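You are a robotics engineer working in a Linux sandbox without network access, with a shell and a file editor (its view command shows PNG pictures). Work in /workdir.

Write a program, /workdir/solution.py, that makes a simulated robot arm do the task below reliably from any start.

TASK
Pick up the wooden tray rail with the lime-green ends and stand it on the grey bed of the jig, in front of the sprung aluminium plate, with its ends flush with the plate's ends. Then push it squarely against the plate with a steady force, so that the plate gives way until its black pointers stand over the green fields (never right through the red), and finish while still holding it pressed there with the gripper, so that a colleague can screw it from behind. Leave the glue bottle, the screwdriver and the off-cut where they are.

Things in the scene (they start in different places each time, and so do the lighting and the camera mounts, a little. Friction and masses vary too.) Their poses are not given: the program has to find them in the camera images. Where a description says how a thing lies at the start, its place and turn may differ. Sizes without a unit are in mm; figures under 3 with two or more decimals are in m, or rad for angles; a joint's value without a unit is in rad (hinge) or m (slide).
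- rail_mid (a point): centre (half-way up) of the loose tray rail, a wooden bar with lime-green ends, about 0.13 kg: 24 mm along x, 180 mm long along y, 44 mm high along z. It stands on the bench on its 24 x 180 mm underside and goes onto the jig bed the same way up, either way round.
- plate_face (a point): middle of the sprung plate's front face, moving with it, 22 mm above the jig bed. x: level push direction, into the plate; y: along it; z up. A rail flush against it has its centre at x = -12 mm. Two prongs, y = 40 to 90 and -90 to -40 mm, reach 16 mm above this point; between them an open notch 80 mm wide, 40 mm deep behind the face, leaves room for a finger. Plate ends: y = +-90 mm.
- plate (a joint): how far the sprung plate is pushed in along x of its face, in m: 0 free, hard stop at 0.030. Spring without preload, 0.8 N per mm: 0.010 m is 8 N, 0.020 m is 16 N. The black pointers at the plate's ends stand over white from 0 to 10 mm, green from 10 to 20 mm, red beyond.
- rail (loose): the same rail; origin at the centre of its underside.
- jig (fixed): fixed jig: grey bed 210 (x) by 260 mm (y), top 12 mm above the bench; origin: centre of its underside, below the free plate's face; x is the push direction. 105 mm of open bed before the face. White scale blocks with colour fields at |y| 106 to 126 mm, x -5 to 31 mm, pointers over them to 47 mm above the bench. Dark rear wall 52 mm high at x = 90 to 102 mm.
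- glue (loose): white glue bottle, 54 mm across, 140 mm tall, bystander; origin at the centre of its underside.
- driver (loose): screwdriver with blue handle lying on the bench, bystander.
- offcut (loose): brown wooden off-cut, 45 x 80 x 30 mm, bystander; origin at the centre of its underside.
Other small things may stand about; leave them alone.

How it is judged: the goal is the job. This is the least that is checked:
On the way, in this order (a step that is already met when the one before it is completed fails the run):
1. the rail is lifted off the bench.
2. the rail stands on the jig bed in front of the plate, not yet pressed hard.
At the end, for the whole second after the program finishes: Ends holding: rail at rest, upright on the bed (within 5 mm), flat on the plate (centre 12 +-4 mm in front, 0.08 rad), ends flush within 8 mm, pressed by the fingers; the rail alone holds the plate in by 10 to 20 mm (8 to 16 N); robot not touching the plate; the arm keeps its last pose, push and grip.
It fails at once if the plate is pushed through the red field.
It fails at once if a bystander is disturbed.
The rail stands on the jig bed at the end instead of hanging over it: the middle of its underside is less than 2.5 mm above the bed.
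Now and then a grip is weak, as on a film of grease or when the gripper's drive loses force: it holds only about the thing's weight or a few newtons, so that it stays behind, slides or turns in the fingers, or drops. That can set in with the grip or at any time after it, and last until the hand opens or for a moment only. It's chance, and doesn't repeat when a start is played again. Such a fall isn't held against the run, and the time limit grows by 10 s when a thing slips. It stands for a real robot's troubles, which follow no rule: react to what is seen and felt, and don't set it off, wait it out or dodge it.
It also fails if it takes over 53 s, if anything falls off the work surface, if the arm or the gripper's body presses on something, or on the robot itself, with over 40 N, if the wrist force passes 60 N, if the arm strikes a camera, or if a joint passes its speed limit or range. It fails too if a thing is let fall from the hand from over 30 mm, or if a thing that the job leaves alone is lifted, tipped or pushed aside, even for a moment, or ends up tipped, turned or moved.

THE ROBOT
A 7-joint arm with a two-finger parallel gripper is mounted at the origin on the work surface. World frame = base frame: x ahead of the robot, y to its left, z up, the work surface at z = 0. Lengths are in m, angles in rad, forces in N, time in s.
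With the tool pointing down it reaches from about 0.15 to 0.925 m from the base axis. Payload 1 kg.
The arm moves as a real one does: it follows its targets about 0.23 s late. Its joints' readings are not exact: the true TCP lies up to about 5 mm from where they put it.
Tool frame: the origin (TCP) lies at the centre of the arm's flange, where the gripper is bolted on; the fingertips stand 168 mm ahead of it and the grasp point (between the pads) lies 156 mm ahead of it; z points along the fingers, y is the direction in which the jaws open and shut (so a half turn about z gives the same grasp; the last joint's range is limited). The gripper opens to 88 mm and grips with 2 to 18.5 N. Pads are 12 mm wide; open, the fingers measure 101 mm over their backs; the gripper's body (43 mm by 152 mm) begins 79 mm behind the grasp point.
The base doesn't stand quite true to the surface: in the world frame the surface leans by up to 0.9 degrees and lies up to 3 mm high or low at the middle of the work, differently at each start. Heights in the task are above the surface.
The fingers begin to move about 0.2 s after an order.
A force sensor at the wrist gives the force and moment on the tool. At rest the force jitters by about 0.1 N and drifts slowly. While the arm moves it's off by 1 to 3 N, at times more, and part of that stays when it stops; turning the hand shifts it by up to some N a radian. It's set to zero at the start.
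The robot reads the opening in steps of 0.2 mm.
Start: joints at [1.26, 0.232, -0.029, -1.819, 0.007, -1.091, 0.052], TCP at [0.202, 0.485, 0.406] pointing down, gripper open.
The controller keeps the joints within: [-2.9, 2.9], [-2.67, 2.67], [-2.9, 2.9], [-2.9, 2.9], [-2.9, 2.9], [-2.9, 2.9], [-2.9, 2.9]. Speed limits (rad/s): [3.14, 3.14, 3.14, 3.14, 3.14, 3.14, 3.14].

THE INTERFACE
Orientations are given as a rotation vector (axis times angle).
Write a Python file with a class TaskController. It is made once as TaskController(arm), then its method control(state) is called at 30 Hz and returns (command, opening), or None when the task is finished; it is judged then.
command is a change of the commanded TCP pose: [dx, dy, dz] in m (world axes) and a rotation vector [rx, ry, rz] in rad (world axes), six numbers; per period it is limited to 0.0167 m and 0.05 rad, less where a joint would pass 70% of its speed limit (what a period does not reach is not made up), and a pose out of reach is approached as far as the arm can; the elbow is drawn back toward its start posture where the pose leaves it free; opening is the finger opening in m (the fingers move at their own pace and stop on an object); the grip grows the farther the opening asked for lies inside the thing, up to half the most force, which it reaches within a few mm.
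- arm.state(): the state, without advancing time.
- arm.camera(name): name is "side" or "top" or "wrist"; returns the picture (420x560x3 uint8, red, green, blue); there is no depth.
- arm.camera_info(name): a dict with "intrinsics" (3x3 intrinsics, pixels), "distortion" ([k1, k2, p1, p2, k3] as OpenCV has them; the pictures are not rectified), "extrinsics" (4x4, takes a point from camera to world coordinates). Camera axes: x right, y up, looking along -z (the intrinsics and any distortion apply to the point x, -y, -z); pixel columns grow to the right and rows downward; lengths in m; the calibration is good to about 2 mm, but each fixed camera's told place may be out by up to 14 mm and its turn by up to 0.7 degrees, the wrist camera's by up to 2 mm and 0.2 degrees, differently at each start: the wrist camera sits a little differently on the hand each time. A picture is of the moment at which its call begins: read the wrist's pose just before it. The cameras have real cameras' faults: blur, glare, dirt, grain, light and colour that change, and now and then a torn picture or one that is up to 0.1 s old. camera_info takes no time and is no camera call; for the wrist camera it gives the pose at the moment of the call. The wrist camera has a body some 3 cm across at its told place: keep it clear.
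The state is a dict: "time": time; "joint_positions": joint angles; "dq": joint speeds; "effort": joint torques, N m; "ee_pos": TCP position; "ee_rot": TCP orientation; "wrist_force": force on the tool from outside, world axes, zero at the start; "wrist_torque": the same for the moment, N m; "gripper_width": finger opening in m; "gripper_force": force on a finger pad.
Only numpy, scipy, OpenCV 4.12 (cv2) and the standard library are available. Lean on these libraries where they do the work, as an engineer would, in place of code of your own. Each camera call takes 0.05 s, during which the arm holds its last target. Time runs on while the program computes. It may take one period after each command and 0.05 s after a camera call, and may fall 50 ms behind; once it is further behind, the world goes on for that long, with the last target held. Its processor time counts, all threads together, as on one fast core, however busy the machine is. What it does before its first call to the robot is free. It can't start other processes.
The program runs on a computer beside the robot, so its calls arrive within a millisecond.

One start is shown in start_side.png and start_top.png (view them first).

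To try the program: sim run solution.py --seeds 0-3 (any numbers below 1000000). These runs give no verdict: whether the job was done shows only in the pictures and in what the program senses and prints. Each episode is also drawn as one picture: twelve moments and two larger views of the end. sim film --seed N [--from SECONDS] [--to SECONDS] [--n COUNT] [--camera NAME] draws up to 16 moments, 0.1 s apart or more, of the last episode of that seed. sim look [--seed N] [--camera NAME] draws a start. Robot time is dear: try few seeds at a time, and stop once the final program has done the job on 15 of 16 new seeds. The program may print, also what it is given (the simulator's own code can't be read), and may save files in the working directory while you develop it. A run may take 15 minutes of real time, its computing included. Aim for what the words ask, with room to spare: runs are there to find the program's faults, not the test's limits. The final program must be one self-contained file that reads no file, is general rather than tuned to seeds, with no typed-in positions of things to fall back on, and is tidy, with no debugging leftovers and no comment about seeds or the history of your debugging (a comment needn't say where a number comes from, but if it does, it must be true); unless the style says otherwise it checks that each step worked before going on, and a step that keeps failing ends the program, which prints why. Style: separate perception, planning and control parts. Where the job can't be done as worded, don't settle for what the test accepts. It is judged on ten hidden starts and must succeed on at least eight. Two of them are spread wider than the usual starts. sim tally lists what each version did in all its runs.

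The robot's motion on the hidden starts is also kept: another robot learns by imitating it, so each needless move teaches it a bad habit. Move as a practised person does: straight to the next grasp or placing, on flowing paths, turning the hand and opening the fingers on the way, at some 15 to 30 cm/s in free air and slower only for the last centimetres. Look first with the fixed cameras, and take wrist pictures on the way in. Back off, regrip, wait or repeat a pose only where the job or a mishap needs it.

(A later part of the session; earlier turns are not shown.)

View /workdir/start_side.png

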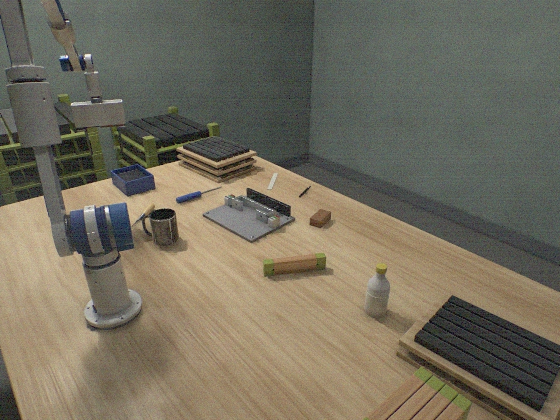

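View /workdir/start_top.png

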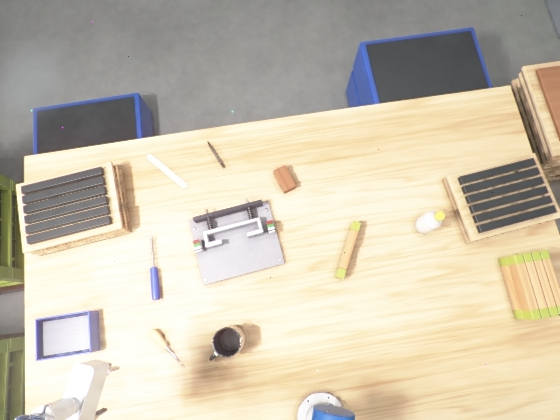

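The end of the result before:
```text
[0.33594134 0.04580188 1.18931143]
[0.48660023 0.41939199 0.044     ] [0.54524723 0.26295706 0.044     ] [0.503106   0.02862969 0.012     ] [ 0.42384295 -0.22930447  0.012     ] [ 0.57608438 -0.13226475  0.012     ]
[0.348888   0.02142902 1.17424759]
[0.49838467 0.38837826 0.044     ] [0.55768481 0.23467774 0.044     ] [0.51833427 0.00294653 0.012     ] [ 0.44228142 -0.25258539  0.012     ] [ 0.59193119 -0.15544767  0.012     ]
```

```bash
cd /workdir; cat > dev/probe2.py <<'E'
import numpy as np, pickle
from scipy.spatial.transform import Rotation as R
def down(y): return R.from_euler('z',y)*R.from_euler('x',np.pi)
class TaskController:
    def __init__(s, arm):
        s.arm=arm; s.log=[]; s.pics=[]; st=arm.state(); s.p=st['ee_pos'].copy(); s.r=R.from_rotvec(st['ee_rot']); s.w=0.088; s.g=s.run()
    def pic(s,tag,c='wrist'):
        st=s.arm.state(); i=s.arm.camera_info(c); s.pics.append((tag,c,st,i,s.arm.camera(c)))
    def move(s,p,y,T,snap=0):
        p0=s.p.copy(); r0=s.r; dr=(down(np.radians(y))*r0.inv()).as_rotvec(); n=int(T*30)
        for k in range(1,n+1):
            u=k/n; u=u**3*(10-15*u+6*u*u)
            if snap and k%snap==0: s.pic('mv')
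            yield p0+(np.array(p)-p0)*u, R.from_rotvec(dr*u)*r0
    def wait(s,T):
        for k in range(int(T*30)): yield s.p,s.r
    def run(s):
        r=(0.528,0.3115); j=(0.581,-0.155); j2=(0.581-.04*.958,-0.155+.04*.286)
        yield from s.move((*j,0.36),73.4,2.5); yield from s.wait(.7); s.pic('jig_hi')
        yield from s.move((*j,0.26),73.4,.8); yield from s.wait(.7); s.pic('jig_lo')
        yield from s.move((*j,0.28),-16.6,1.3); yield from s.wait(.7); s.pic('jig_lo2')
        yield from s.move((j[0]-.1,j[1],0.30),-16.6,1.); yield from s.wait(.7); s.pic('jig_lo3')
        yield from s.move((*r,0.32),111,2.5); yield from s.wait(.7); s.pic('rail_hi')
        yield from s.move((*r,0.183),111,1.5,10); yield from s.wait(.7); s.pic('rail_lo')
        s.w=0; yield from s.wait(1.5); s.pic('grasp')
        yield from s.move((*r,0.33),111,1.); yield from s.wait(.7); s.pic('lift')
        yield from s.move((*j2,0.33),73.4,2.2,10); yield from s.wait(.7); s.pic('over')
        yield from s.move((*j2,0.26),73.4,.8); yield from s.wait(.7); s.pic('over2')
        yield from s.move((*j2,0.21),73.4,.8); yield from s.wait(.7); s.pic('over3')
        f0=s.st['wrist_force'].copy()
        while s.st['wrist_force'][2]-f0[2]<3 and s.p[2]>.175: yield s.p-[0,0,.0003],s.r
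        yield from s.wait(.7); s.pic('down')
        d=np.array([.958,-.286,0]); f0=s.st['wrist_force'].copy(); k=0
        while -(s.st['wrist_force']-f0)@d<11 and k<130: k+=1; yield s.p+d*.0006,s.r
        yield from s.wait(1); s.pic('push'); s.pic('push','top'); s.pic('push','side')
    def control(s, st):
        s.st=st; s.log.append((st,s.p.copy(),s.r.as_rotvec(),s.w))
        try: p,r=next(s.g)
        except StopIteration:
            pickle.dump((s.log,s.pics),open('/workdir/data/explore.pkl','wb')); return None
        c=np.r_[p-s.p,(r*s.r.inv()).as_rotvec()]; s.p=p; s.r=r
        return c,s.w
E
sim run dev/probe2.py --seeds 0; python3 -c "
import pickle,cv2,numpy as np
l,p=pickle.load(open('data/explore.pkl','rb'))
im=[cv2.putText(x[4][...,::-1].copy(),f'{i} {x[0]} {x[2][\"time\"]:.1f}',(5,20),0,.6,(255,255,0)) for i,x in enumerate(p)]
while len(im)%12: im.append(im[0]*0)
for k in range(len(im)//12): cv2.imwrite(f'm{k}.png',np.vstack([np.hstack(im[k*12+i*3:k*12+i*3+3]) for i in range(4)]))
print(len(p))
import matplotlib"
```

```text
seed 0: ran (32.92 s)
  peaks (forces smoothed over 0.04 s; joint_speed as a share of its limit): {'wrist_N': 27.55, 'joint_speed': 0.43}
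seed 0 drawn, picture: /workdir/pics/film_3_0.png
1 run
25
Traceback (most recent call last):
  File "<string>", line 8, in <module>
    import matplotlib
ModuleNotFoundError: No module named 'matplotlib'
```

View /workdir/m0.png

View /workdir/m1.png

View /workdir/pics/film_3_0.png

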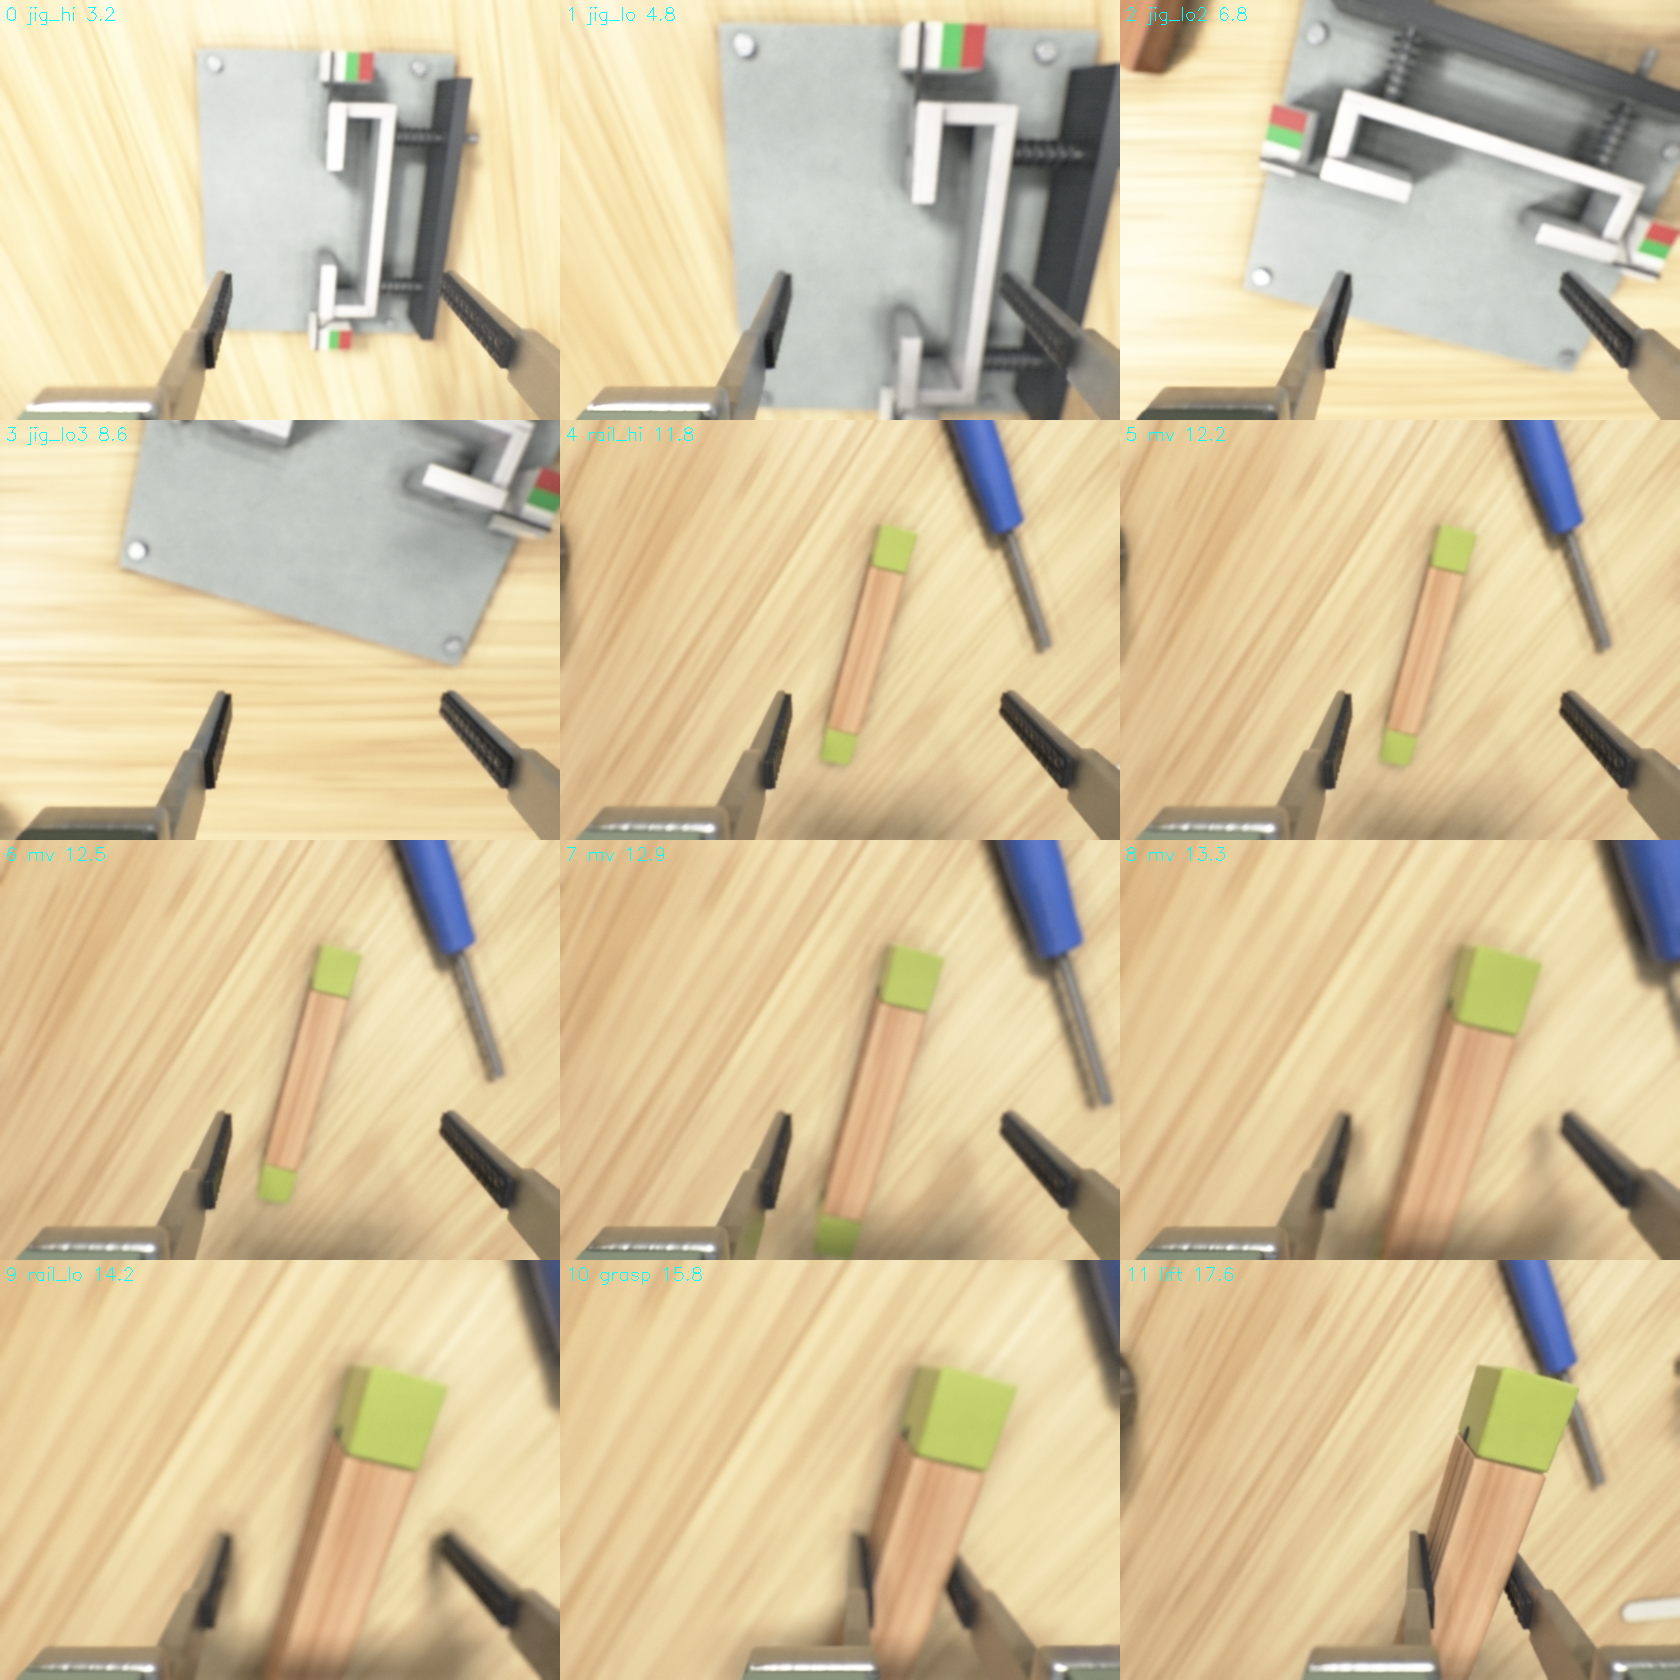

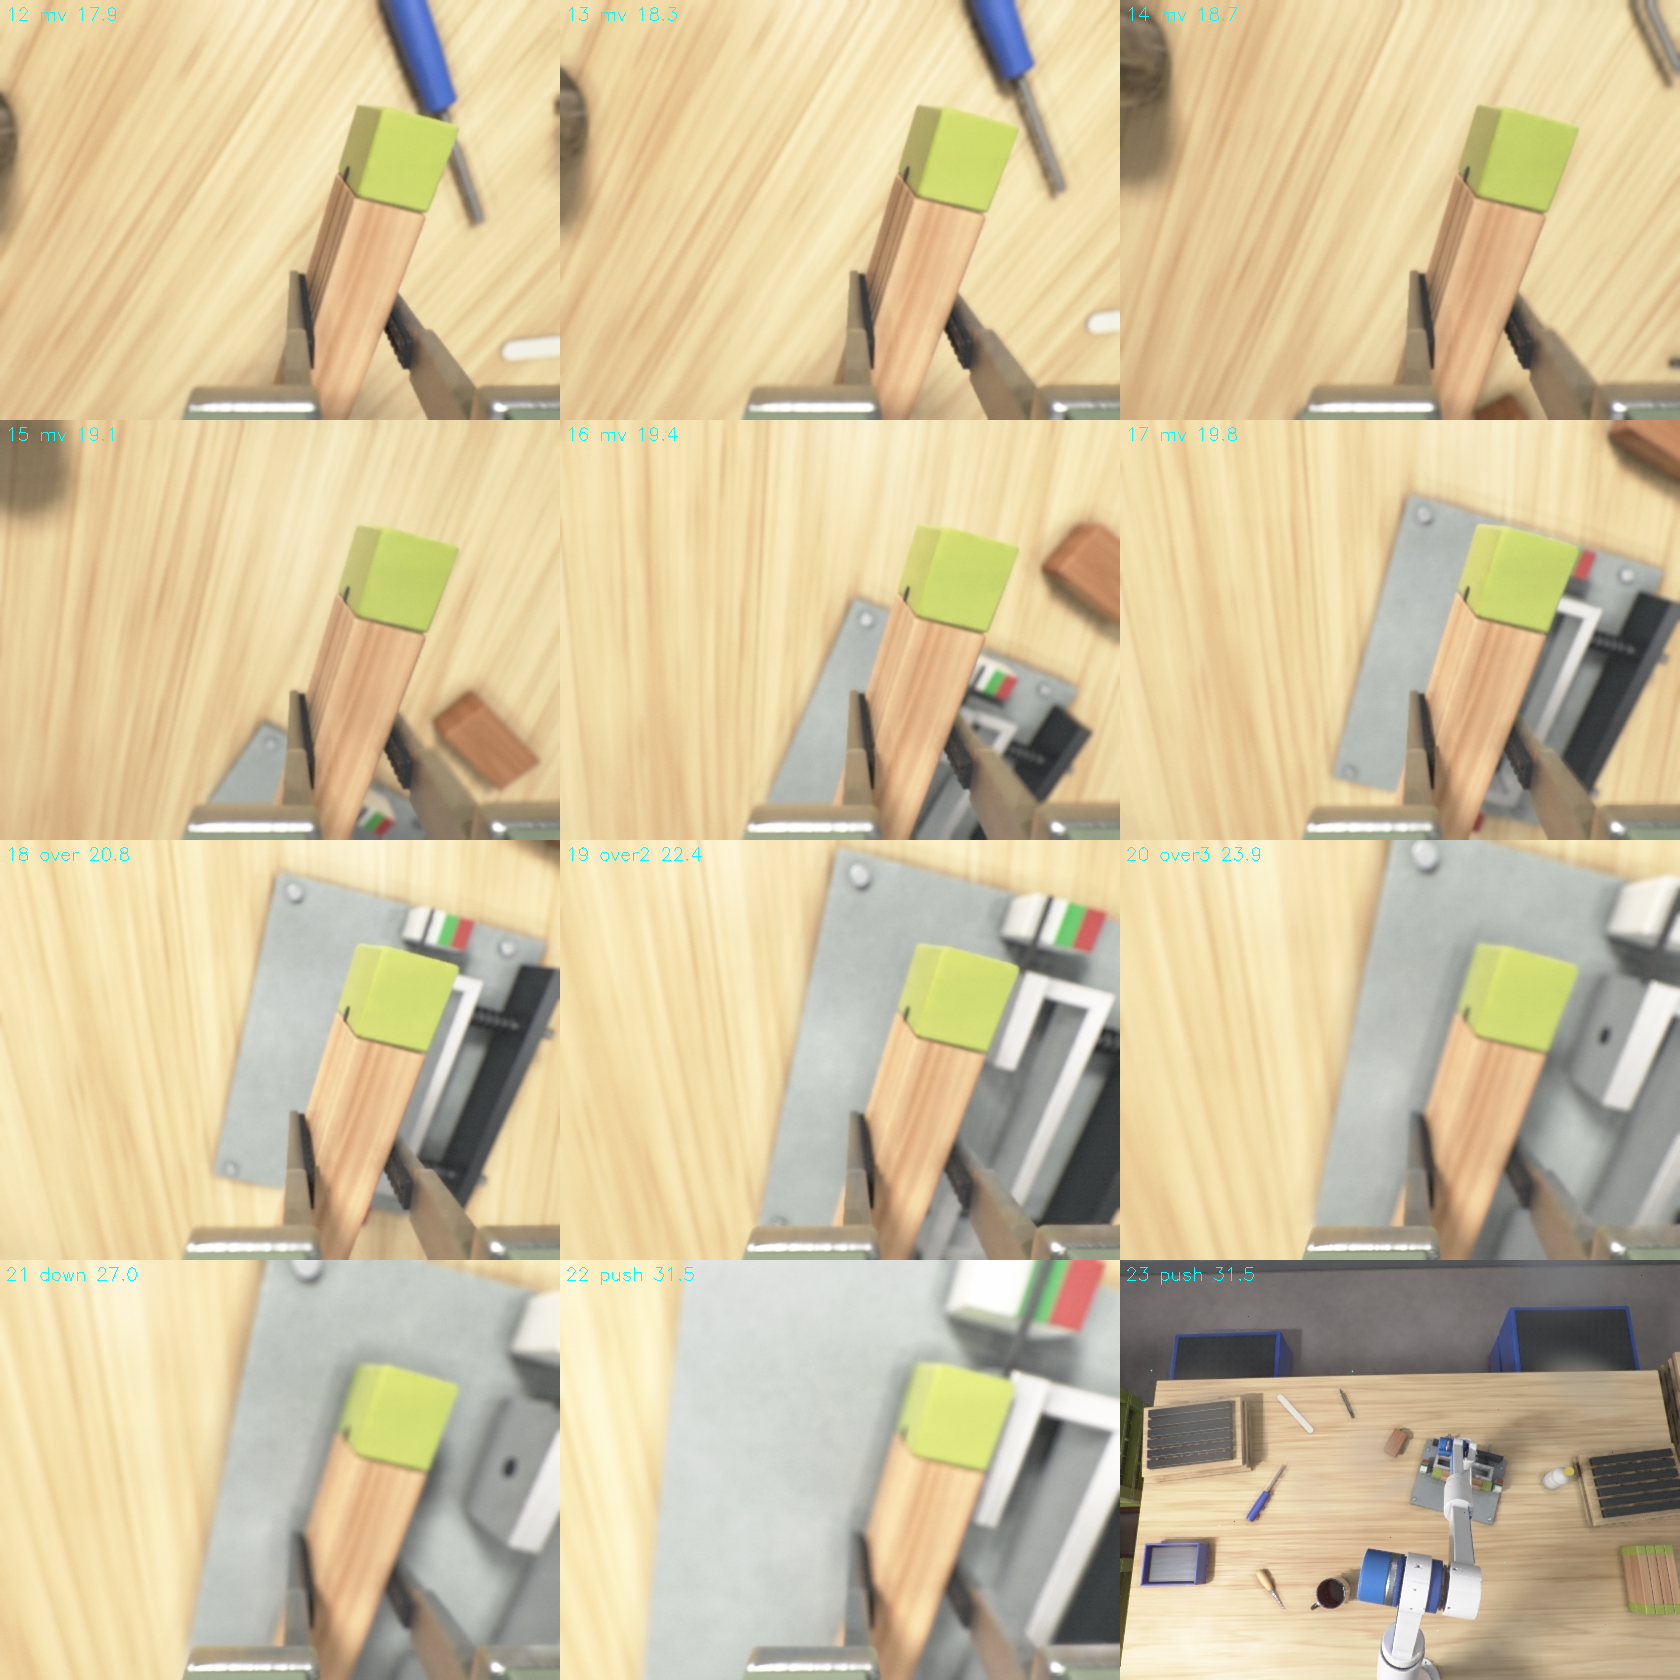

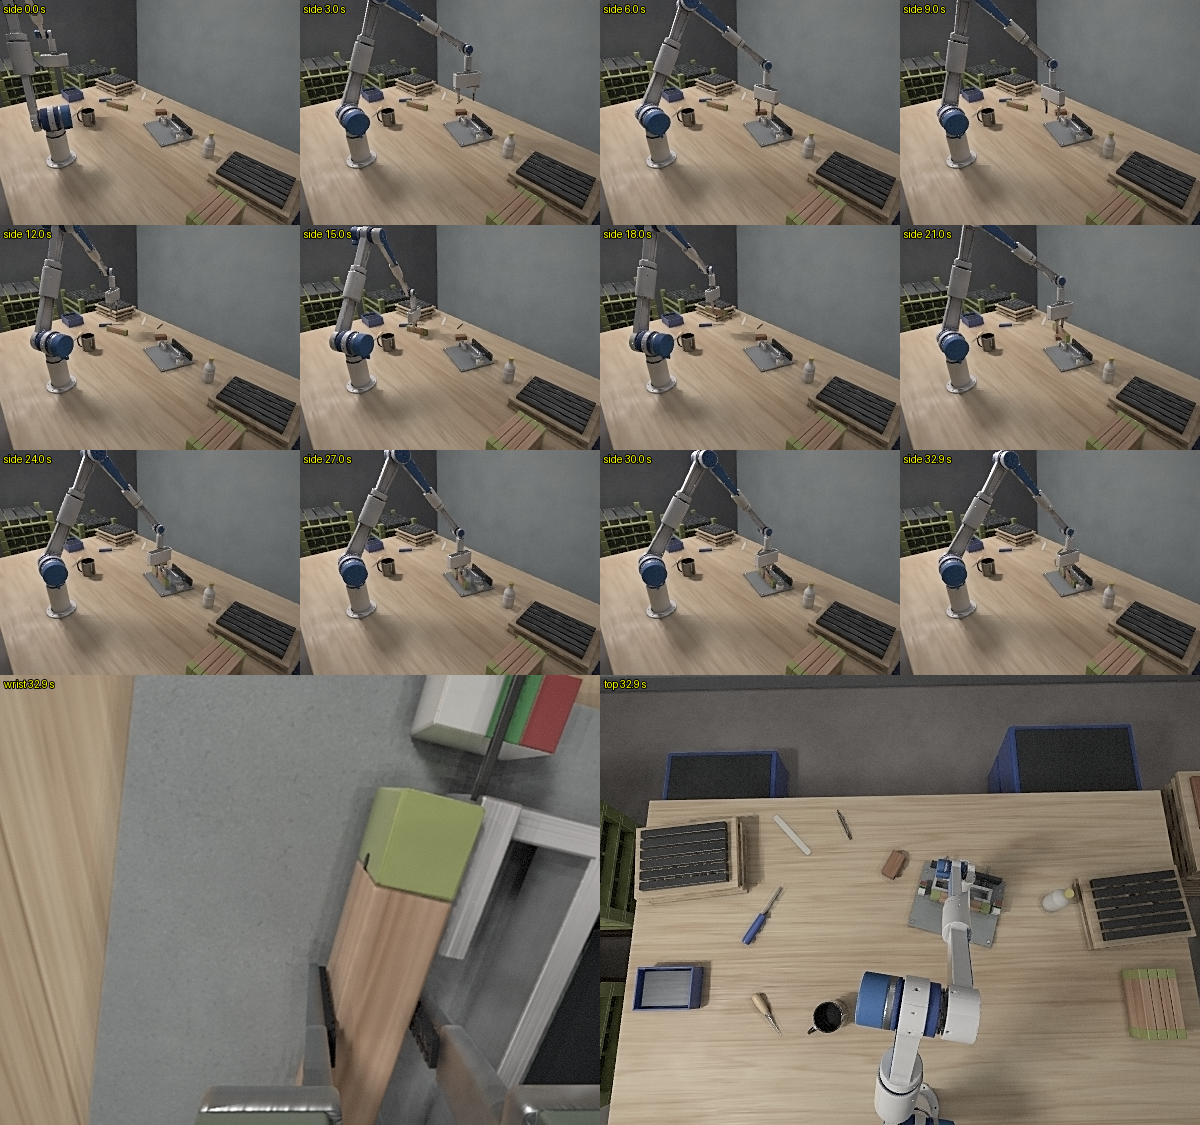

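```bash
cd /workdir; cat > dev/l.py <<'E'
import pickle,numpy as np
from scipy.spatial.transform import Rotation as R
np.set_printoptions(precision=1,suppress=True,linewidth=200,sign=' ',floatmode='fixed')
l,p=pickle.load(open('data/explore.pkl','rb'))
for i,(s,c,r,w) in enumerate(l):
    t=s['time']
    if i%(3 if (14<t<16.5 or 25.5<t<27 or t>29) else 9)==0:
        print('%5.2f'%t,c*1e3,(s['ee_pos']-c)*1e3,np.degrees((R.from_rotvec(s['ee_rot'])*R.from_rotvec(r).inv()).as_rotvec()),'F',s['wrist_force'],'T',s['wrist_torque']*100,'w %.1f %.1f'%(s['gripper_width']*1e3,s['gripper_force']), s['joint_positions'] if i%45==0 else '')
for x in p[:12:3]:
    s=x[2];E=x[3]['extrinsics'];r=R.from_rotvec(s['ee_rot']);print(r.inv().apply(E[:3,3]-s['ee_pos'])*1e3,(r.inv()*R.from_matrix(E[:3,:3])).as_euler('xyz',degrees=True))
E
python3 dev/l.py
```

```text
 0.00 [ 201.9  484.7  406.0] [ 0.0  0.0  0.0] [ 0.0  0.0 -0.0] F [ 0.0  0.0  0.0] T [-0.2 -0.1 -0.3] w 88.1 0.0 [ 1.3  0.2 -0.0 -1.8  0.0 -1.1  0.1]
 0.30 [ 207.3  475.5  405.3] [-5.3  8.9  1.2] [ 0.1 -0.0  0.0] F [-0.2  0.1  0.1] T [ 0.1 -0.4  0.5] w 88.1 0.0 
 0.60 [ 237.2  425.0  401.7] [-22.8  38.7   3.0] [ 0.0 -0.0 -0.2] F [-1.0  0.3 -0.1] T [ 1.3 -0.2  0.3] w 88.1 0.0 
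 0.90 [ 297.0  324.2  394.4] [-42.7  74.7   5.8] [ 0.0 -0.1 -0.5] F [-1.2 -0.5 -0.4] T [ 2.8  0.9 -0.1] w 88.1 0.0 
 1.20 [ 377.2  188.8  384.7] [-55.9 100.7   7.8] [ 0.0 -0.1 -0.8] F [ 1.1  1.6 -0.5] T [ 1.5  0.7 -0.2] w 88.1 0.0 
 1.50 [ 460.6   48.1  374.6] [-65.0 114.5   8.7] [ 0.1  0.0 -0.9] F [ 0.4  1.5 -0.1] T [ 0.4  0.5 -1.2] w 88.1 0.0 [ 0.8  0.1 -0.3 -2.0  0.0 -1.0 -0.8]
 1.80 [528.8 -67.0 366.3] [-58.6 103.9   8.4] [ 0.1 -0.1 -0.9] F [-1.3  1.0 -0.5] T [-1.0  0.5 -0.5] w 88.1 0.0 
 2.10 [ 569.0 -134.7  361.5] [-40.6  67.3   6.4] [-0.1 -0.1 -0.8] F [-0.4  0.0  1.1] T [-1.5  0.1  0.2] w 88.1 0.0 
 2.40 [ 580.8 -154.6  360.0] [-21.9  31.9   3.5] [-0.1 -0.1 -0.5] F [-0.1 -0.2 -0.6] T [-1.0 -0.8 -0.2] w 88.1 0.0 
 2.70 [ 581.0 -155.0  360.0] [-12.9  20.5   1.8] [-0.0 -0.0 -0.0] F [-0.3  0.4 -0.2] T [ 0.3  0.4  0.5] w 88.1 0.0 
 3.00 [ 581.0 -155.0  360.0] [-10.9  19.7   1.2] [-0.0  0.0  0.0] F [-0.5 -0.3  0.1] T [ 0.3  1.0 -0.8] w 88.1 0.0 [ 0.0  0.4 -0.3 -1.7  0.1 -1.0 -1.6]
 3.35 [ 581.0 -155.0  358.4] [-11.3  19.4   3.1] [-0.0 -0.0  0.0] F [-0.2  0.0  0.1] T [-0.0  0.5  0.3] w 88.1 0.0 
 3.65 [ 581.0 -155.0  310.0] [-11.4  19.3  40.1] [-0.0 -0.3  0.0] F [-0.8 -0.1 -0.0] T [ 0.9  0.2  0.3] w 88.1 0.0 
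 3.95 [ 581.0 -155.0  261.6] [-11.3  19.4  32.5] [-0.0  0.0 -0.0] F [-0.2  0.6 -0.6] T [-0.1  0.2 -0.4] w 88.1 0.0 
 4.25 [ 581.0 -155.0  260.0] [-11.5  19.4   4.7] [ 0.0  0.0  0.0] F [-0.2 -0.2  0.2] T [ 0.2 -0.0 -0.4] w 88.1 0.0 
 4.55 [ 581.0 -155.0  260.0] [-11.3  19.4   1.7] [-0.0 -0.0  0.0] F [-0.1  0.3 -0.0] T [-0.2  0.6  0.1] w 88.1 0.0 [-0.1  0.5 -0.1 -1.8  0.1 -0.8 -1.5]
 4.90 [ 581.0 -155.0  260.1] [-11.4  19.4   0.7] [ 0.0  0.0  0.4] F [-0.2  0.0  0.1] T [ 0.2  0.1  0.7] w 88.1 0.0 
 5.20 [ 581.0 -155.0  263.5] [-11.7  19.9  -1.9] [ 0.1 -0.0 12.0] F [-0.0 -0.8 -0.5] T [ 0.4  0.2  0.2] w 88.1 0.0 
 5.50 [ 581.0 -155.0  271.4] [-12.4  19.5  -4.1] [ 0.1 -0.1 28.5] F [-0.3 -0.9  0.1] T [-1.3 -3.1 -1.0] w 88.1 0.0 
 5.80 [ 581.0 -155.0  278.3] [-12.3  19.6  -3.2] [ 0.1 -0.1 34.2] F [ 2.0 -1.1  0.3] T [-3.2 -5.3 -0.8] w 88.1 0.0 
 6.10 [ 581.0 -155.0  280.0] [-12.3  19.5   0.4] [ 0.0 -0.0 21.4] F [ 2.0 -1.1  0.2] T [-5.3 -5.9 -2.6] w 88.1 0.0 [ 0.1  0.5 -0.3 -1.8  0.2 -0.9 -0.4]
 6.40 [ 581.0 -155.0  280.0] [-11.6  19.4   1.0] [-0.0  0.0 16.5] F [ 1.7 -1.7 -0.3] T [-5.8 -6.0 -2.7] w 88.1 0.0 
 6.70 [ 581.0 -155.0  280.0] [-11.3  19.4   1.5] [-0.0 -0.0 16.1] F [ 1.9 -1.6  0.0] T [-5.1 -4.9 -2.7] w 88.1 0.0 
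 7.05 [ 575.2 -155.0  281.2] [-5.9 19.4  0.3] [-0.0  0.0 16.1] F [ 1.8 -1.8  0.1] T [-5.1 -6.5 -1.2] w 88.1 0.0 
 7.35 [ 531.0 -155.0  290.0] [21.0 19.4 -5.2] [-0.0  0.0 16.1] F [ 2.8 -1.8  0.6] T [-5.9 -7.7 -1.5] w 88.1 0.0 
 7.65 [ 486.8 -155.0  298.8] [18.1 19.8 -4.1] [  0.0   0.0  16.1] F [ 0.9 -2.1 -0.3] T [-5.1 -5.6 -1.6] w 88.1 0.0 [-0.0  0.4 -0.2 -1.9  0.1 -0.9 -0.3]
 7.95 [ 481.0 -155.0  300.0] [-7.1 18.9  0.9] [-0.0 -0.0 16.0] F [ 1.5 -1.6  0.2] T [-5.7 -5.1 -2.1] w 88.1 0.0 
 8.25 [ 481.0 -155.0  300.0] [-10.9  19.3   1.3] [-0.0  0.0 16.1] F [ 1.9 -1.8  0.1] T [-5.4 -5.9 -2.6] w 88.1 0.0 
 8.55 [ 481.0 -155.0  300.0] [-11.4  19.4   1.4] [-0.0  0.0 16.1] F [ 1.8 -1.7 -0.0] T [-5.7 -5.9 -1.7] w 88.1 0.0 
 8.90 [ 481.7 -148.3  300.3] [-12.0  13.4   1.2] [-0.0  0.0 14.5] F [ 1.8 -2.0 -0.1] T [-6.8 -6.0 -1.8] w 88.1 0.0 
 9.20 [ 485.4 -111.5  301.9] [-14.5  -9.5   0.2] [-0.0  0.0  8.4] F [ 1.9 -2.7 -0.5] T [-7.5 -5.7 -2.1] w 88.1 0.0 [-0.1  0.3 -0.1 -2.0  0.1 -0.8 -0.3]
 9.50 [492.8 -38.0 305.0] [-16.4 -35.0  -0.9] [-0.0 -0.0  1.3] F [ 0.6 -1.3  0.5] T [-5.4 -5.7 -1.9] w 88.1 0.0 
 9.80 [ 502.7   60.8  309.3] [-18.1 -52.9  -2.2] [-0.0  0.0 -3.8] F [ 0.6 -0.4  0.5] T [-2.1 -3.7 -1.6] w 88.1 0.0 
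10.10 [ 513.1  163.4  313.7] [-18.5 -55.6  -1.1] [-0.0 -0.1 -6.4] F [ 1.3 -0.1 -0.4] T [ 0.2 -1.3  0.2] w 88.1 0.0 
10.40 [ 521.5  247.3  317.2] [-17.4 -41.5  -0.4] [-0.0 -0.1 -3.9] F [-1.9  0.8  0.6] T [ 0.2  3.3 -0.3] w 88.1 0.0 
10.70 [ 526.5  296.7  319.4] [-15.6 -16.1   0.6] [ 0.0 -0.1  2.8] F [-0.1 -1.2  1.6] T [ 0.5  6.2 -0.2] w 88.1 0.0 [ 0.3  0.4  0.3 -1.8 -0.1 -0.9 -1.2]
11.00 [ 528.0  311.2  320.0] [-13.8   9.1   1.6] [ 0.1 -0.1  9.5] F [-1.7 -0.8 -0.4] T [-2.4  5.2 -0.5] w 88.1 0.0 
11.30 [ 528.0  311.5  320.0] [-12.0  18.6   1.5] [ 0.0 -0.0 12.2] F [-2.3 -0.9  0.1] T [-2.4  8.1 -0.3] w 88.1 0.0 
11.60 [ 528.0  311.5  320.0] [-11.6  19.2   1.4] [-0.0  0.0 12.4] F [-2.2 -0.7 -0.1] T [-2.1  6.8 -0.8] w 88.1 0.0 
11.95 [ 528.0  311.5  319.6] [-11.5  19.3   1.8] [-0.0  0.0 12.4] F [-2.0 -0.7 -0.2] T [-1.6  6.6 -0.2] w 88.1 0.0 
12.30 [ 528.0  311.5  303.3] [-10.8  19.7  13.8] [ 0.1 -0.1 12.4] F [-2.3 -0.4 -0.0] T [-2.4  7.3 -0.1] w 88.1 0.0 [ 0.5  0.4  0.2 -1.7 -0.1 -1.0 -1.4]
12.65 [ 528.0  311.5  260.0] [-11.2  19.5  26.6] [  0.0   0.0  12.4] F [-2.0 -0.4  0.3] T [-2.1  7.0 -0.1] w 88.1 0.0 
13.00 [ 528.0  311.5  211.8] [-11.3  19.5  26.7] [  0.0   0.0  12.4] F [-1.8 -1.6  0.1] T [-2.0  6.6 -1.3] w 88.1 0.0 
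13.30 [ 528.0  311.5  185.6] [-11.3  19.5  18.3] [-0.0  0.0 12.4] F [-1.3 -0.7 -0.5] T [-2.3  6.1  1.0] w 88.1 0.0 
13.65 [ 528.0  311.5  183.0] [-11.4  19.4   3.4] [ 0.0 -0.0 12.4] F [-2.2 -0.6 -0.1] T [-2.9  6.1  0.4] w 88.1 0.0 
13.95 [ 528.0  311.5  183.0] [-12.0  19.0   1.3] [-0.0  0.0 12.4] F [-2.4 -0.5  0.2] T [-1.5  6.9 -0.8] w 88.1 0.0 [ 0.5  0.6  0.1 -1.8 -0.1 -0.7 -1.5]
14.05 [ 528.0  311.5  183.0] [-12.0  19.0   1.1] [-0.0  0.1 12.4] F [-2.2 -0.4  0.1] T [-1.9  6.1 -0.0] w 88.1 0.0 
14.15 [ 528.0  311.5  183.0] [-11.8  19.2   1.3] [-0.0  0.0 12.4] F [-2.2 -0.2  0.1] T [-1.4  7.1 -0.8] w 88.1 0.0 
14.25 [ 528.0  311.5  183.0] [-11.6  19.3   1.4] [-0.0  0.0 12.4] F [-2.1 -0.5  0.2] T [-2.1  7.3  0.0] w 88.1 0.0 
14.40 [ 528.0  311.5  183.0] [-11.5  19.3   1.4] [-0.0 -0.0 12.4] F [-2.0 -0.6  0.0] T [-1.9  7.1  0.2] w 88.1 0.0 
14.50 [ 528.0  311.5  183.0] [-11.5  19.4   1.4] [ 0.0 -0.0 12.4] F [-2.1 -0.4  0.1] T [-1.6  6.3 -0.4] w 88.1 0.0 
14.60 [ 528.0  311.5  183.0] [-11.5  19.4   1.4] [ 0.0 -0.0 12.4] F [-2.1 -0.4  0.2] T [-2.2  6.7 -0.4] w 76.5 0.0 
14.70 [ 528.0  311.5  183.0] [-11.5  19.4   1.4] [ 0.0 -0.0 12.4] F [-2.1 -0.6  0.2] T [-1.4  8.0 -0.7] w 58.6 0.0 
14.80 [ 528.0  311.5  183.0] [-11.5  19.4   1.4] [ 0.0 -0.0 12.4] F [-2.2 -0.6  0.1] T [-1.9  6.2  0.2] w 40.1 0.0 
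14.90 [ 528.0  311.5  183.0] [-11.4  19.4   1.4] [ 0.0 -0.0 12.4] F [-2.3 -0.8 -0.1] T [-2.4  6.5  0.1] w 26.9 8.1 
15.00 [ 528.0  311.5  183.0] [-11.4  19.4   1.4] [ 0.0 -0.0 12.4] F [-2.1 -0.7 -0.1] T [-3.1  5.2  1.1] w 26.9 8.1 
15.10 [ 528.0  311.5  183.0] [-11.4  19.4   1.4] [ 0.0 -0.0 12.4] F [-1.9 -0.6 -0.0] T [-3.2  5.9  0.9] w 26.9 8.1 
15.20 [ 528.0  311.5  183.0] [-11.4  19.4   1.4] [ 0.0 -0.0 12.4] F [-2.2 -0.8 -0.0] T [-4.5  6.2  0.8] w 26.9 8.1 
15.30 [ 528.0  311.5  183.0] [-11.4  19.4   1.4] [ 0.0 -0.0 12.4] F [-2.0 -0.7 -0.1] T [-3.8  5.9  0.2] w 26.9 8.1 
15.40 [ 528.0  311.5  183.0] [-11.4  19.3   1.4] [ 0.0 -0.0 12.4] F [-2.1 -0.7 -0.1] T [-5.0  5.4  1.4] w 26.9 8.0 
15.50 [ 528.0  311.5  183.0] [-11.4  19.3   1.4] [ 0.0 -0.0 12.4] F [-2.0 -0.8 -0.1] T [-5.5  5.5  1.4] w 26.9 8.0 [ 0.6  0.6  0.1 -1.8 -0.1 -0.7 -1.5]
15.60 [ 528.0  311.5  183.0] [-11.4  19.4   1.4] [ 0.0 -0.0 12.4] F [-2.1 -0.9 -0.0] T [-4.5  5.8  1.2] w 26.9 8.0 
15.70 [ 528.0  311.5  183.0] [-11.4  19.3   1.4] [ 0.0 -0.0 12.4] F [-2.1 -0.8 -0.1] T [-4.6  6.4  1.0] w 26.9 8.0 
15.80 [ 528.0  311.5  183.0] [-11.4  19.4   1.4] [ 0.0 -0.0 12.4] F [-2.0 -0.7 -0.3] T [-3.8  4.6  0.2] w 26.9 8.0 
15.95 [ 528.0  311.5  184.3] [-11.4  19.4   0.1] [ 0.0 -0.0 12.4] F [-1.9 -0.7 -0.3] T [-5.3  4.6 -0.6] w 26.9 8.1 
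16.05 [ 528.0  311.5  191.5] [-11.5  19.4  -7.0] [-0.0  0.0 12.4] F [-1.9 -0.7 -0.8] T [-1.4  3.3  1.4] w 26.9 8.0 
16.15 [ 528.0  311.5  207.0] [-11.9  19.4 -21.2] [-0.1  0.2 12.4] F [-1.7 -0.5 -1.8] T [ 0.3  7.2 -0.2] w 26.9 8.1 
16.25 [ 528.0  311.5  229.7] [-12.0  19.2 -36.2] [-0.1  0.2 12.4] F [-1.7 -1.3 -1.6] T [ 0.3  6.3 -0.9] w 26.9 8.1 
16.35 [ 528.0  311.5  256.5] [-11.6  19.4 -47.6] [-0.1  0.2 12.4] F [-1.7 -1.4 -1.5] T [-0.4  7.1  0.7] w 26.9 8.1 
16.45 [ 528.0  311.5  283.3] [-11.2  19.6 -53.4] [-0.1  0.1 12.4] F [-3.5 -1.4 -1.1] T [-0.7  6.3  0.2] w 26.9 8.1 
16.75 [ 528.0  311.5  328.7] [-10.8  19.9 -27.9] [ 0.1 -0.1 12.4] F [-2.3 -0.4 -0.4] T [-0.1  6.9  0.6] w 26.9 8.1 
17.05 [ 528.0  311.5  330.0] [-11.4  19.4  -1.6] [ 0.0 -0.0 12.4] F [-1.8 -0.9 -0.7] T [-0.1  6.9  0.8] w 26.9 8.1 [ 0.6  0.4  0.0 -1.7 -0.0 -1.0 -1.5]
17.35 [ 528.0  311.5  330.0] [-11.5  19.4   0.8] [-0.0  0.0 12.4] F [-2.0 -0.6 -1.3] T [-0.6  6.8 -0.6] w 26.9 8.1 
17.70 [ 528.0  311.1  330.0] [-11.5  19.8   1.3] [-0.0 -0.0 12.4] F [-2.1 -0.7 -1.2] T [-0.5  7.6  0.6] w 26.9 8.1 
18.05 [ 528.7  291.1  330.0] [-12.0  35.5   2.2] [ 0.0 -0.1 13.7] F [-2.2 -0.4 -0.8] T [ 2.1  6.8 -0.3] w 26.9 8.1 
18.40 [ 530.8  226.0  330.0] [-12.5  58.7   1.6] [-0.0 -0.0 15.6] F [-1.9 -0.1 -0.6] T [-2.7  6.4  0.2] w 26.9 8.1 
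18.75 [ 534.1  122.5  330.0] [-12.2  77.1   1.6] [-0.0 -0.0 17.2] F [-1.4 -1.1  0.4] T [-1.0  5.3 -0.4] w 26.9 8.1 [ 0.5  0.4 -0.1 -1.8  0.0 -1.0 -1.6]
19.05 [ 537.8    8.1  330.0] [-12.7  99.0   1.7] [-0.0 -0.0 19.0] F [-2.3 -0.6 -0.7] T [ 1.7  4.4 -0.6] w 26.9 8.1 
19.40 [540.8 -84.9 330.0] [-13.7  81.7   2.1] [ 0.0 -0.1 17.5] F [-1.3 -0.6 -3.1] T [ 1.6  4.3 -0.1] w 26.9 8.1 
19.75 [ 542.4 -134.3  330.0] [-13.9  50.0   2.1] [-0.0 -0.1 14.8] F [-1.8 -0.4 -0.7] T [ 0.9  2.5 -0.8] w 26.9 8.1 
20.10 [ 542.7 -143.6  330.0] [-12.4  23.3   1.7] [-0.0 -0.0 12.6] F [-0.5 -0.5 -1.2] T [ 1.0  1.0  0.3] w 26.9 8.1 
20.40 [ 542.7 -143.6  330.0] [-11.2  19.9   0.9] [  0.0   0.0  12.4] F [-0.9  0.1 -0.9] T [ 1.7  1.5  0.2] w 26.9 8.1 [-0.0  0.4 -0.2 -1.8  0.1 -0.9 -1.7]
20.70 [ 542.7 -143.6  330.0] [-10.9  19.5   1.5] [-0.0 -0.0 12.4] F [-0.5  0.2 -1.2] T [ 1.8  1.5 -0.7] w 26.9 8.1 
21.05 [ 542.7 -143.6  322.8] [-11.4  19.4   8.4] [-0.0 -0.0 12.4] F [-0.8  0.1 -0.9] T [ 1.8  2.4  0.4] w 26.9 8.1 
21.35 [ 542.7 -143.6  279.3] [-11.3  19.4  33.1] [-0.1 -0.1 12.4] F [-0.7 -0.0 -0.3] T [ 1.4  2.2  0.5] w 26.9 8.1 
21.65 [ 542.7 -143.6  260.0] [-11.5  19.4  12.5] [  0.0   0.1  12.4] F [-0.9  1.1 -1.2] T [ 2.6  1.4  0.2] w 26.9 8.1 
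21.95 [ 542.7 -143.6  260.0] [-11.3  19.4   2.5] [-0.0 -0.0 12.4] F [-0.7  0.2 -0.8] T [ 1.4  1.8  1.4] w 26.9 8.1 [-0.1  0.4 -0.1 -1.9  0.1 -0.8 -1.7]
22.25 [ 542.7 -143.6  260.0] [-11.4  19.4   1.3] [-0.0 -0.0 12.4] F [-0.9  0.0 -0.9] T [ 2.1  2.0  0.2] w 26.9 8.1 
22.60 [ 542.7 -143.6  254.8] [-11.4  19.4   5.6] [  0.0   0.1  12.4] F [-1.0  0.3 -0.7] T [ 1.6  1.7  0.0] w 26.9 8.1 
22.90 [ 542.7 -143.6  223.8] [-11.3  19.4  24.3] [-0.0 -0.1 12.4] F [-0.9  0.8 -0.6] T [ 1.0  1.9 -1.2] w 26.9 8.1 
23.20 [ 542.7 -143.6  210.0] [-11.5  19.4   9.4] [  0.0   0.1  12.4] F [-1.6  0.4 -1.0] T [ 1.2  2.0 -0.9] w 26.9 8.1 
23.50 [ 542.7 -143.6  210.0] [-11.4  19.4   2.2] [-0.0 -0.0 12.4] F [-0.7  0.4 -1.0] T [ 1.9  1.0  1.0] w 26.9 8.1 [-0.1  0.5 -0.1 -1.9  0.0 -0.7 -1.7]
23.80 [ 542.7 -143.6  210.0] [-11.4  19.4   1.6] [-0.0 -0.0 12.4] F [-0.6  0.1 -0.8] T [ 1.3  1.6 -0.2] w 26.9 8.1 
24.15 [ 542.7 -143.6  208.2] [-11.4  19.4   2.9] [-0.0 -0.0 12.4] F [-0.7  0.1 -0.8] T [ 1.9  1.7  0.6] w 26.9 8.1 
24.45 [ 542.7 -143.6  205.5] [-11.5  19.4   3.4] [-0.0 -0.0 12.4] F [-0.9 -0.2 -0.8] T [ 1.7  2.2 -0.4] w 26.9 8.1 
24.75 [ 542.7 -143.6  202.8] [-11.5  19.4   3.4] [-0.0 -0.0 12.4] F [-1.1  0.0 -0.9] T [ 3.0  2.6  0.1] w 26.9 8.1 
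25.05 [ 542.7 -143.6  200.1] [-11.5  19.4   3.4] [-0.0 -0.0 12.4] F [-0.6  0.0 -1.0] T [ 1.1  2.0  0.7] w 26.9 8.1 [-0.1  0.5 -0.0 -1.9  0.0 -0.7 -1.7]
25.35 [ 542.7 -143.6  197.4] [-11.4  19.4   3.4] [-0.0 -0.0 12.4] F [-1.2  0.0 -0.8] T [ 1.8  2.6  0.0] w 26.9 8.1 
25.55 [ 542.7 -143.6  195.6] [-11.5  19.4   3.4] [-0.0 -0.0 12.4] F [-0.7 -0.1 -1.0] T [ 1.3  2.4  0.5] w 26.9 8.1 
25.65 [ 542.7 -143.6  194.7] [-11.5  19.4   3.4] [-0.0 -0.0 12.4] F [-0.7  0.1 -0.9] T [ 2.0  2.1 -0.7] w 26.9 8.1 
25.75 [ 542.7 -143.6  193.8] [-11.5  19.4   3.4] [-0.0 -0.0 12.4] F [-0.9  0.1 -0.4] T [ 1.5  2.1  0.0] w 26.9 8.1 
25.85 [ 542.7 -143.6  192.9] [-11.4  19.4   3.4] [-0.0 -0.0 12.4] F [-0.7 -0.1 -0.7] T [ 1.9  2.5  1.0] w 26.9 8.1 
25.95 [ 542.7 -143.6  192.0] [-11.4  19.4   3.4] [-0.0 -0.0 12.4] F [-0.6  0.2 -0.6] T [ 1.9  1.3  0.9] w 26.9 8.1 
26.05 [ 542.7 -143.6  191.1] [-11.5  19.4   3.4] [-0.0 -0.0 12.4] F [-0.9 -0.1 -0.7] T [ 1.4  1.9 -0.2] w 26.9 8.1 
26.15 [ 542.7 -143.6  190.2] [-11.5  19.4   3.4] [-0.0 -0.0 12.4] F [-0.6 -0.2 -0.9] T [ 2.4  1.7  0.6] w 26.9 8.1 
26.25 [ 542.7 -143.6  189.3] [-11.5  19.4   3.4] [ 0.0 -0.0 12.4] F [-0.7  0.2 -0.3] T [ 2.7  3.5 -0.5] w 26.9 8.2 
26.35 [ 542.7 -143.6  188.7] [-11.3  19.5   3.6] [-0.0 -0.0 12.4] F [-1.8  0.9  4.8] T [ 11.9  31.7   0.0] w 26.9 8.2 
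26.45 [ 542.7 -143.6  188.7] [-11.2  19.4   3.5] [-0.0 -0.0 12.4] F [-3.2  1.4  8.4] T [20.8 55.8 -1.8] w 26.9 8.2 
26.55 [ 542.7 -143.6  188.7] [-11.2  19.4   3.5] [-0.0 -0.1 12.4] F [-3.5  1.4  9.2] T [21.3 61.9 -0.8] w 26.9 8.3 [-0.1  0.5 -0.0 -1.9  0.0 -0.6 -1.7]
26.65 [ 542.7 -143.6  188.7] [-11.1  19.3   3.5] [-0.0 -0.1 12.4] F [-3.6  1.5  9.9] T [23.0 65.4 -2.4] w 26.9 8.3 
26.75 [ 542.7 -143.6  188.7] [-11.0  19.3   3.5] [-0.0 -0.1 12.4] F [-3.8  1.5 10.3] T [22.9 67.9 -1.6] w 26.9 8.3 
26.85 [ 542.7 -143.6  188.7] [-11.0  19.3   3.5] [-0.0 -0.1 12.4] F [-4.1  1.7 10.8] T [24.2 70.5 -0.8] w 26.9 8.3 
26.95 [ 542.7 -143.6  188.7] [-11.0  19.2   3.5] [-0.0 -0.1 12.4] F [-4.1  1.6 11.1] T [25.7 72.8 -2.6] w 26.9 8.3 
27.20 [ 545.0 -144.2  188.7] [-13.2  19.9   3.4] [-0.0 -0.1 12.4] F [-4.8  1.9 12.6] T [30.9 86.1 -2.2] w 26.9 8.3 
27.50 [ 550.2 -145.8  188.7] [-15.6  20.3   3.4] [-0.1 -0.1 12.3] F [-4.1  2.0 12.7] T [25.3 72.1 -6.4] w 26.9 8.7 
27.80 [ 555.3 -147.3  188.7] [-15.8  20.0   3.4] [-0.1 -0.1 12.3] F [-4.2  1.7 12.1] T [19.4 73.7 -6.4] w 26.9 8.7 
28.10 [ 560.5 -148.9  188.7] [-15.8  19.9   3.4] [-0.1 -0.1 12.3] F [-4.0  1.1 11.9] T [16.5 72.2 -6.2] w 26.9 8.7 [-0.2  0.6 -0.0 -1.9  0.0 -0.7 -1.7]
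28.40 [ 565.7 -150.4  188.7] [-15.9  19.8   3.4] [-0.1 -0.1 12.3] F [-4.4  1.0 11.8] T [14.8 70.8 -5.3] w 26.9 8.7 
28.70 [ 570.8 -152.0  188.7] [-15.9  19.7   3.4] [-0.1 -0.1 12.3] F [-4.0  1.1 11.7] T [13.5 70.2 -6.3] w 26.9 8.6 
29.00 [ 576.0 -153.5  188.7] [-15.9  19.7   3.5] [-0.1 -0.1 12.3] F [-3.7  0.9 11.6] T [12.7 70.6 -5.7] w 26.9 8.6 
29.10 [ 577.7 -154.0  188.7] [-15.9  19.7   3.4] [-0.1 -0.1 12.3] F [-3.9  1.1 11.3] T [12.8 70.2 -5.9] w 26.9 8.6 
29.20 [ 579.5 -154.5  188.7] [-15.9  19.6   3.5] [-0.1 -0.1 12.3] F [-4.2  0.4 11.2] T [13.8 69.3 -6.2] w 26.9 8.6 
29.30 [ 581.2 -155.1  188.7] [-15.9  19.7   3.5] [-0.1 -0.1 12.3] F [-4.5  0.8 11.2] T [12.4 69.2 -4.9] w 26.9 8.6 
29.40 [ 582.9 -155.6  188.7] [-15.8  19.6   3.5] [-0.1 -0.1 12.3] F [-4.4  0.8 11.2] T [12.1 68.7 -5.3] w 26.9 8.6 
29.50 [ 584.6 -156.1  188.7] [-16.0  19.7   3.5] [-0.1 -0.0 12.3] F [-5.0  1.6 11.8] T [15.0 79.8 -2.4] w 26.7 8.4 
29.60 [ 586.4 -156.6  188.7] [-16.2  19.7   3.4] [-0.1 -0.0 12.3] F [-5.4  1.3 11.5] T [ 13.0  86.6   0.7] w 26.7 8.1 [-0.2  0.6 -0.0 -1.8  0.0 -0.7 -1.7]
29.70 [ 588.1 -157.1  188.7] [-16.6  19.5   3.4] [-0.1  0.1 12.3] F [-6.6  1.7 13.2] T [ 25.1 118.3  -1.0] w 26.6 8.3 
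29.80 [ 589.8 -157.6  188.7] [-17.2  19.7   3.4] [-0.0  0.2 12.3] F [-8.0  2.3 14.9] T [ 30.2 134.9  -4.9] w 26.6 8.6 
29.90 [ 591.5 -158.1  188.7] [-17.7  19.8   3.3] [-0.0  0.3 12.2] F [-8.8  2.8 15.7] T [ 39.0 156.3  -7.9] w 26.6 8.8 
30.00 [ 593.3 -158.7  188.7] [-18.1  19.9   3.3] [  0.0   0.3  12.2] F [-10.2   3.1  16.9] T [ 44.4 176.2  -8.9] w 26.6 9.0 
30.10 [ 595.0 -159.2  188.7] [-18.6  20.1   3.3] [  0.1   0.4  12.2] F [-11.4   3.2  18.8] T [ 50.3 198.9 -13.1] w 26.6 9.2 
30.20 [ 596.7 -159.7  188.7] [-19.0  20.2   3.2] [  0.1   0.5  12.2] F [-11.9   3.6  18.9] T [ 57.0 208.7 -14.3] w 26.6 9.4 
30.30 [ 598.4 -160.2  188.7] [-19.5  20.3   3.1] [  0.1   0.6  12.2] F [-13.1   4.3  20.4] T [ 65.2 238.7 -15.2] w 26.6 9.5 
30.40 [ 600.2 -160.7  188.7] [-19.9  20.5   3.1] [  0.1   0.7  12.2] F [-14.3   4.8  21.6] T [ 71.7 262.4 -15.7] w 26.7 9.5 
30.50 [ 601.3 -161.1  188.7] [-19.8  20.5   2.8] [  0.2   0.7  12.2] F [-14.9   5.0  21.2] T [ 75.5 270.1 -16.2] w 26.7 9.5 
30.60 [ 601.3 -161.1  188.7] [-18.7  20.2   2.4] [  0.2   0.8  12.2] F [-15.7   5.0  21.8] T [ 79.9 285.0 -16.2] w 26.7 9.5 
30.70 [ 601.3 -161.1  188.7] [-18.0  20.0   2.2] [  0.2   0.9  12.2] F [-16.2   5.4  21.6] T [ 81.0 289.3 -17.3] w 26.7 9.5 
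30.80 [ 601.3 -161.1  188.7] [-17.8  19.9   2.2] [  0.2   0.9  12.2] F [-16.3   5.4  21.3] T [ 81.2 292.0 -15.6] w 26.7 9.5 
30.90 [ 601.3 -161.1  188.7] [-17.6  19.9   2.2] [  0.2   0.9  12.2] F [-16.3   5.4  21.6] T [ 81.5 293.7 -17.2] w 26.7 9.5 
31.00 [ 601.3 -161.1  188.7] [-17.6  19.9   2.2] [  0.2   0.9  12.2] F [-16.4   5.3  21.6] T [ 81.2 295.0 -16.7] w 26.7 9.5 
31.10 [ 601.3 -161.1  188.7] [-17.6  19.8   2.1] [  0.2   0.9  12.2] F [-16.5   5.4  21.9] T [ 81.0 296.4 -17.0] w 26.7 9.5 [-0.2  0.6 -0.0 -1.8  0.0 -0.7 -1.7]
31.20 [ 601.3 -161.1  188.7] [-17.6  19.9   2.2] [  0.2   0.9  12.2] F [-16.4   5.5  22.0] T [ 82.4 297.0 -16.5] w 26.7 9.5 
31.30 [ 601.3 -161.1  188.7] [-17.5  19.9   2.2] [  0.2   0.9  12.2] F [-16.6   5.5  22.2] T [ 82.7 298.8 -16.7] w 26.7 9.5 
31.40 [ 601.3 -161.1  188.7] [-17.5  19.8   2.1] [  0.2   0.9  12.2] F [-16.1   5.2  20.5] T [ 78.9 285.3 -16.7] w 26.7 9.5 
[ 73.6 -22.9  20.2] [164.1  -0.0  90.0]
[ 73.7 -22.9  20.2] [164.1  -0.0  90.0]
[ 73.7 -22.9  20.2] [164.1  -0.0  90.0]
[ 73.7 -22.9  20.2] [164.1  -0.0  90.0]
```

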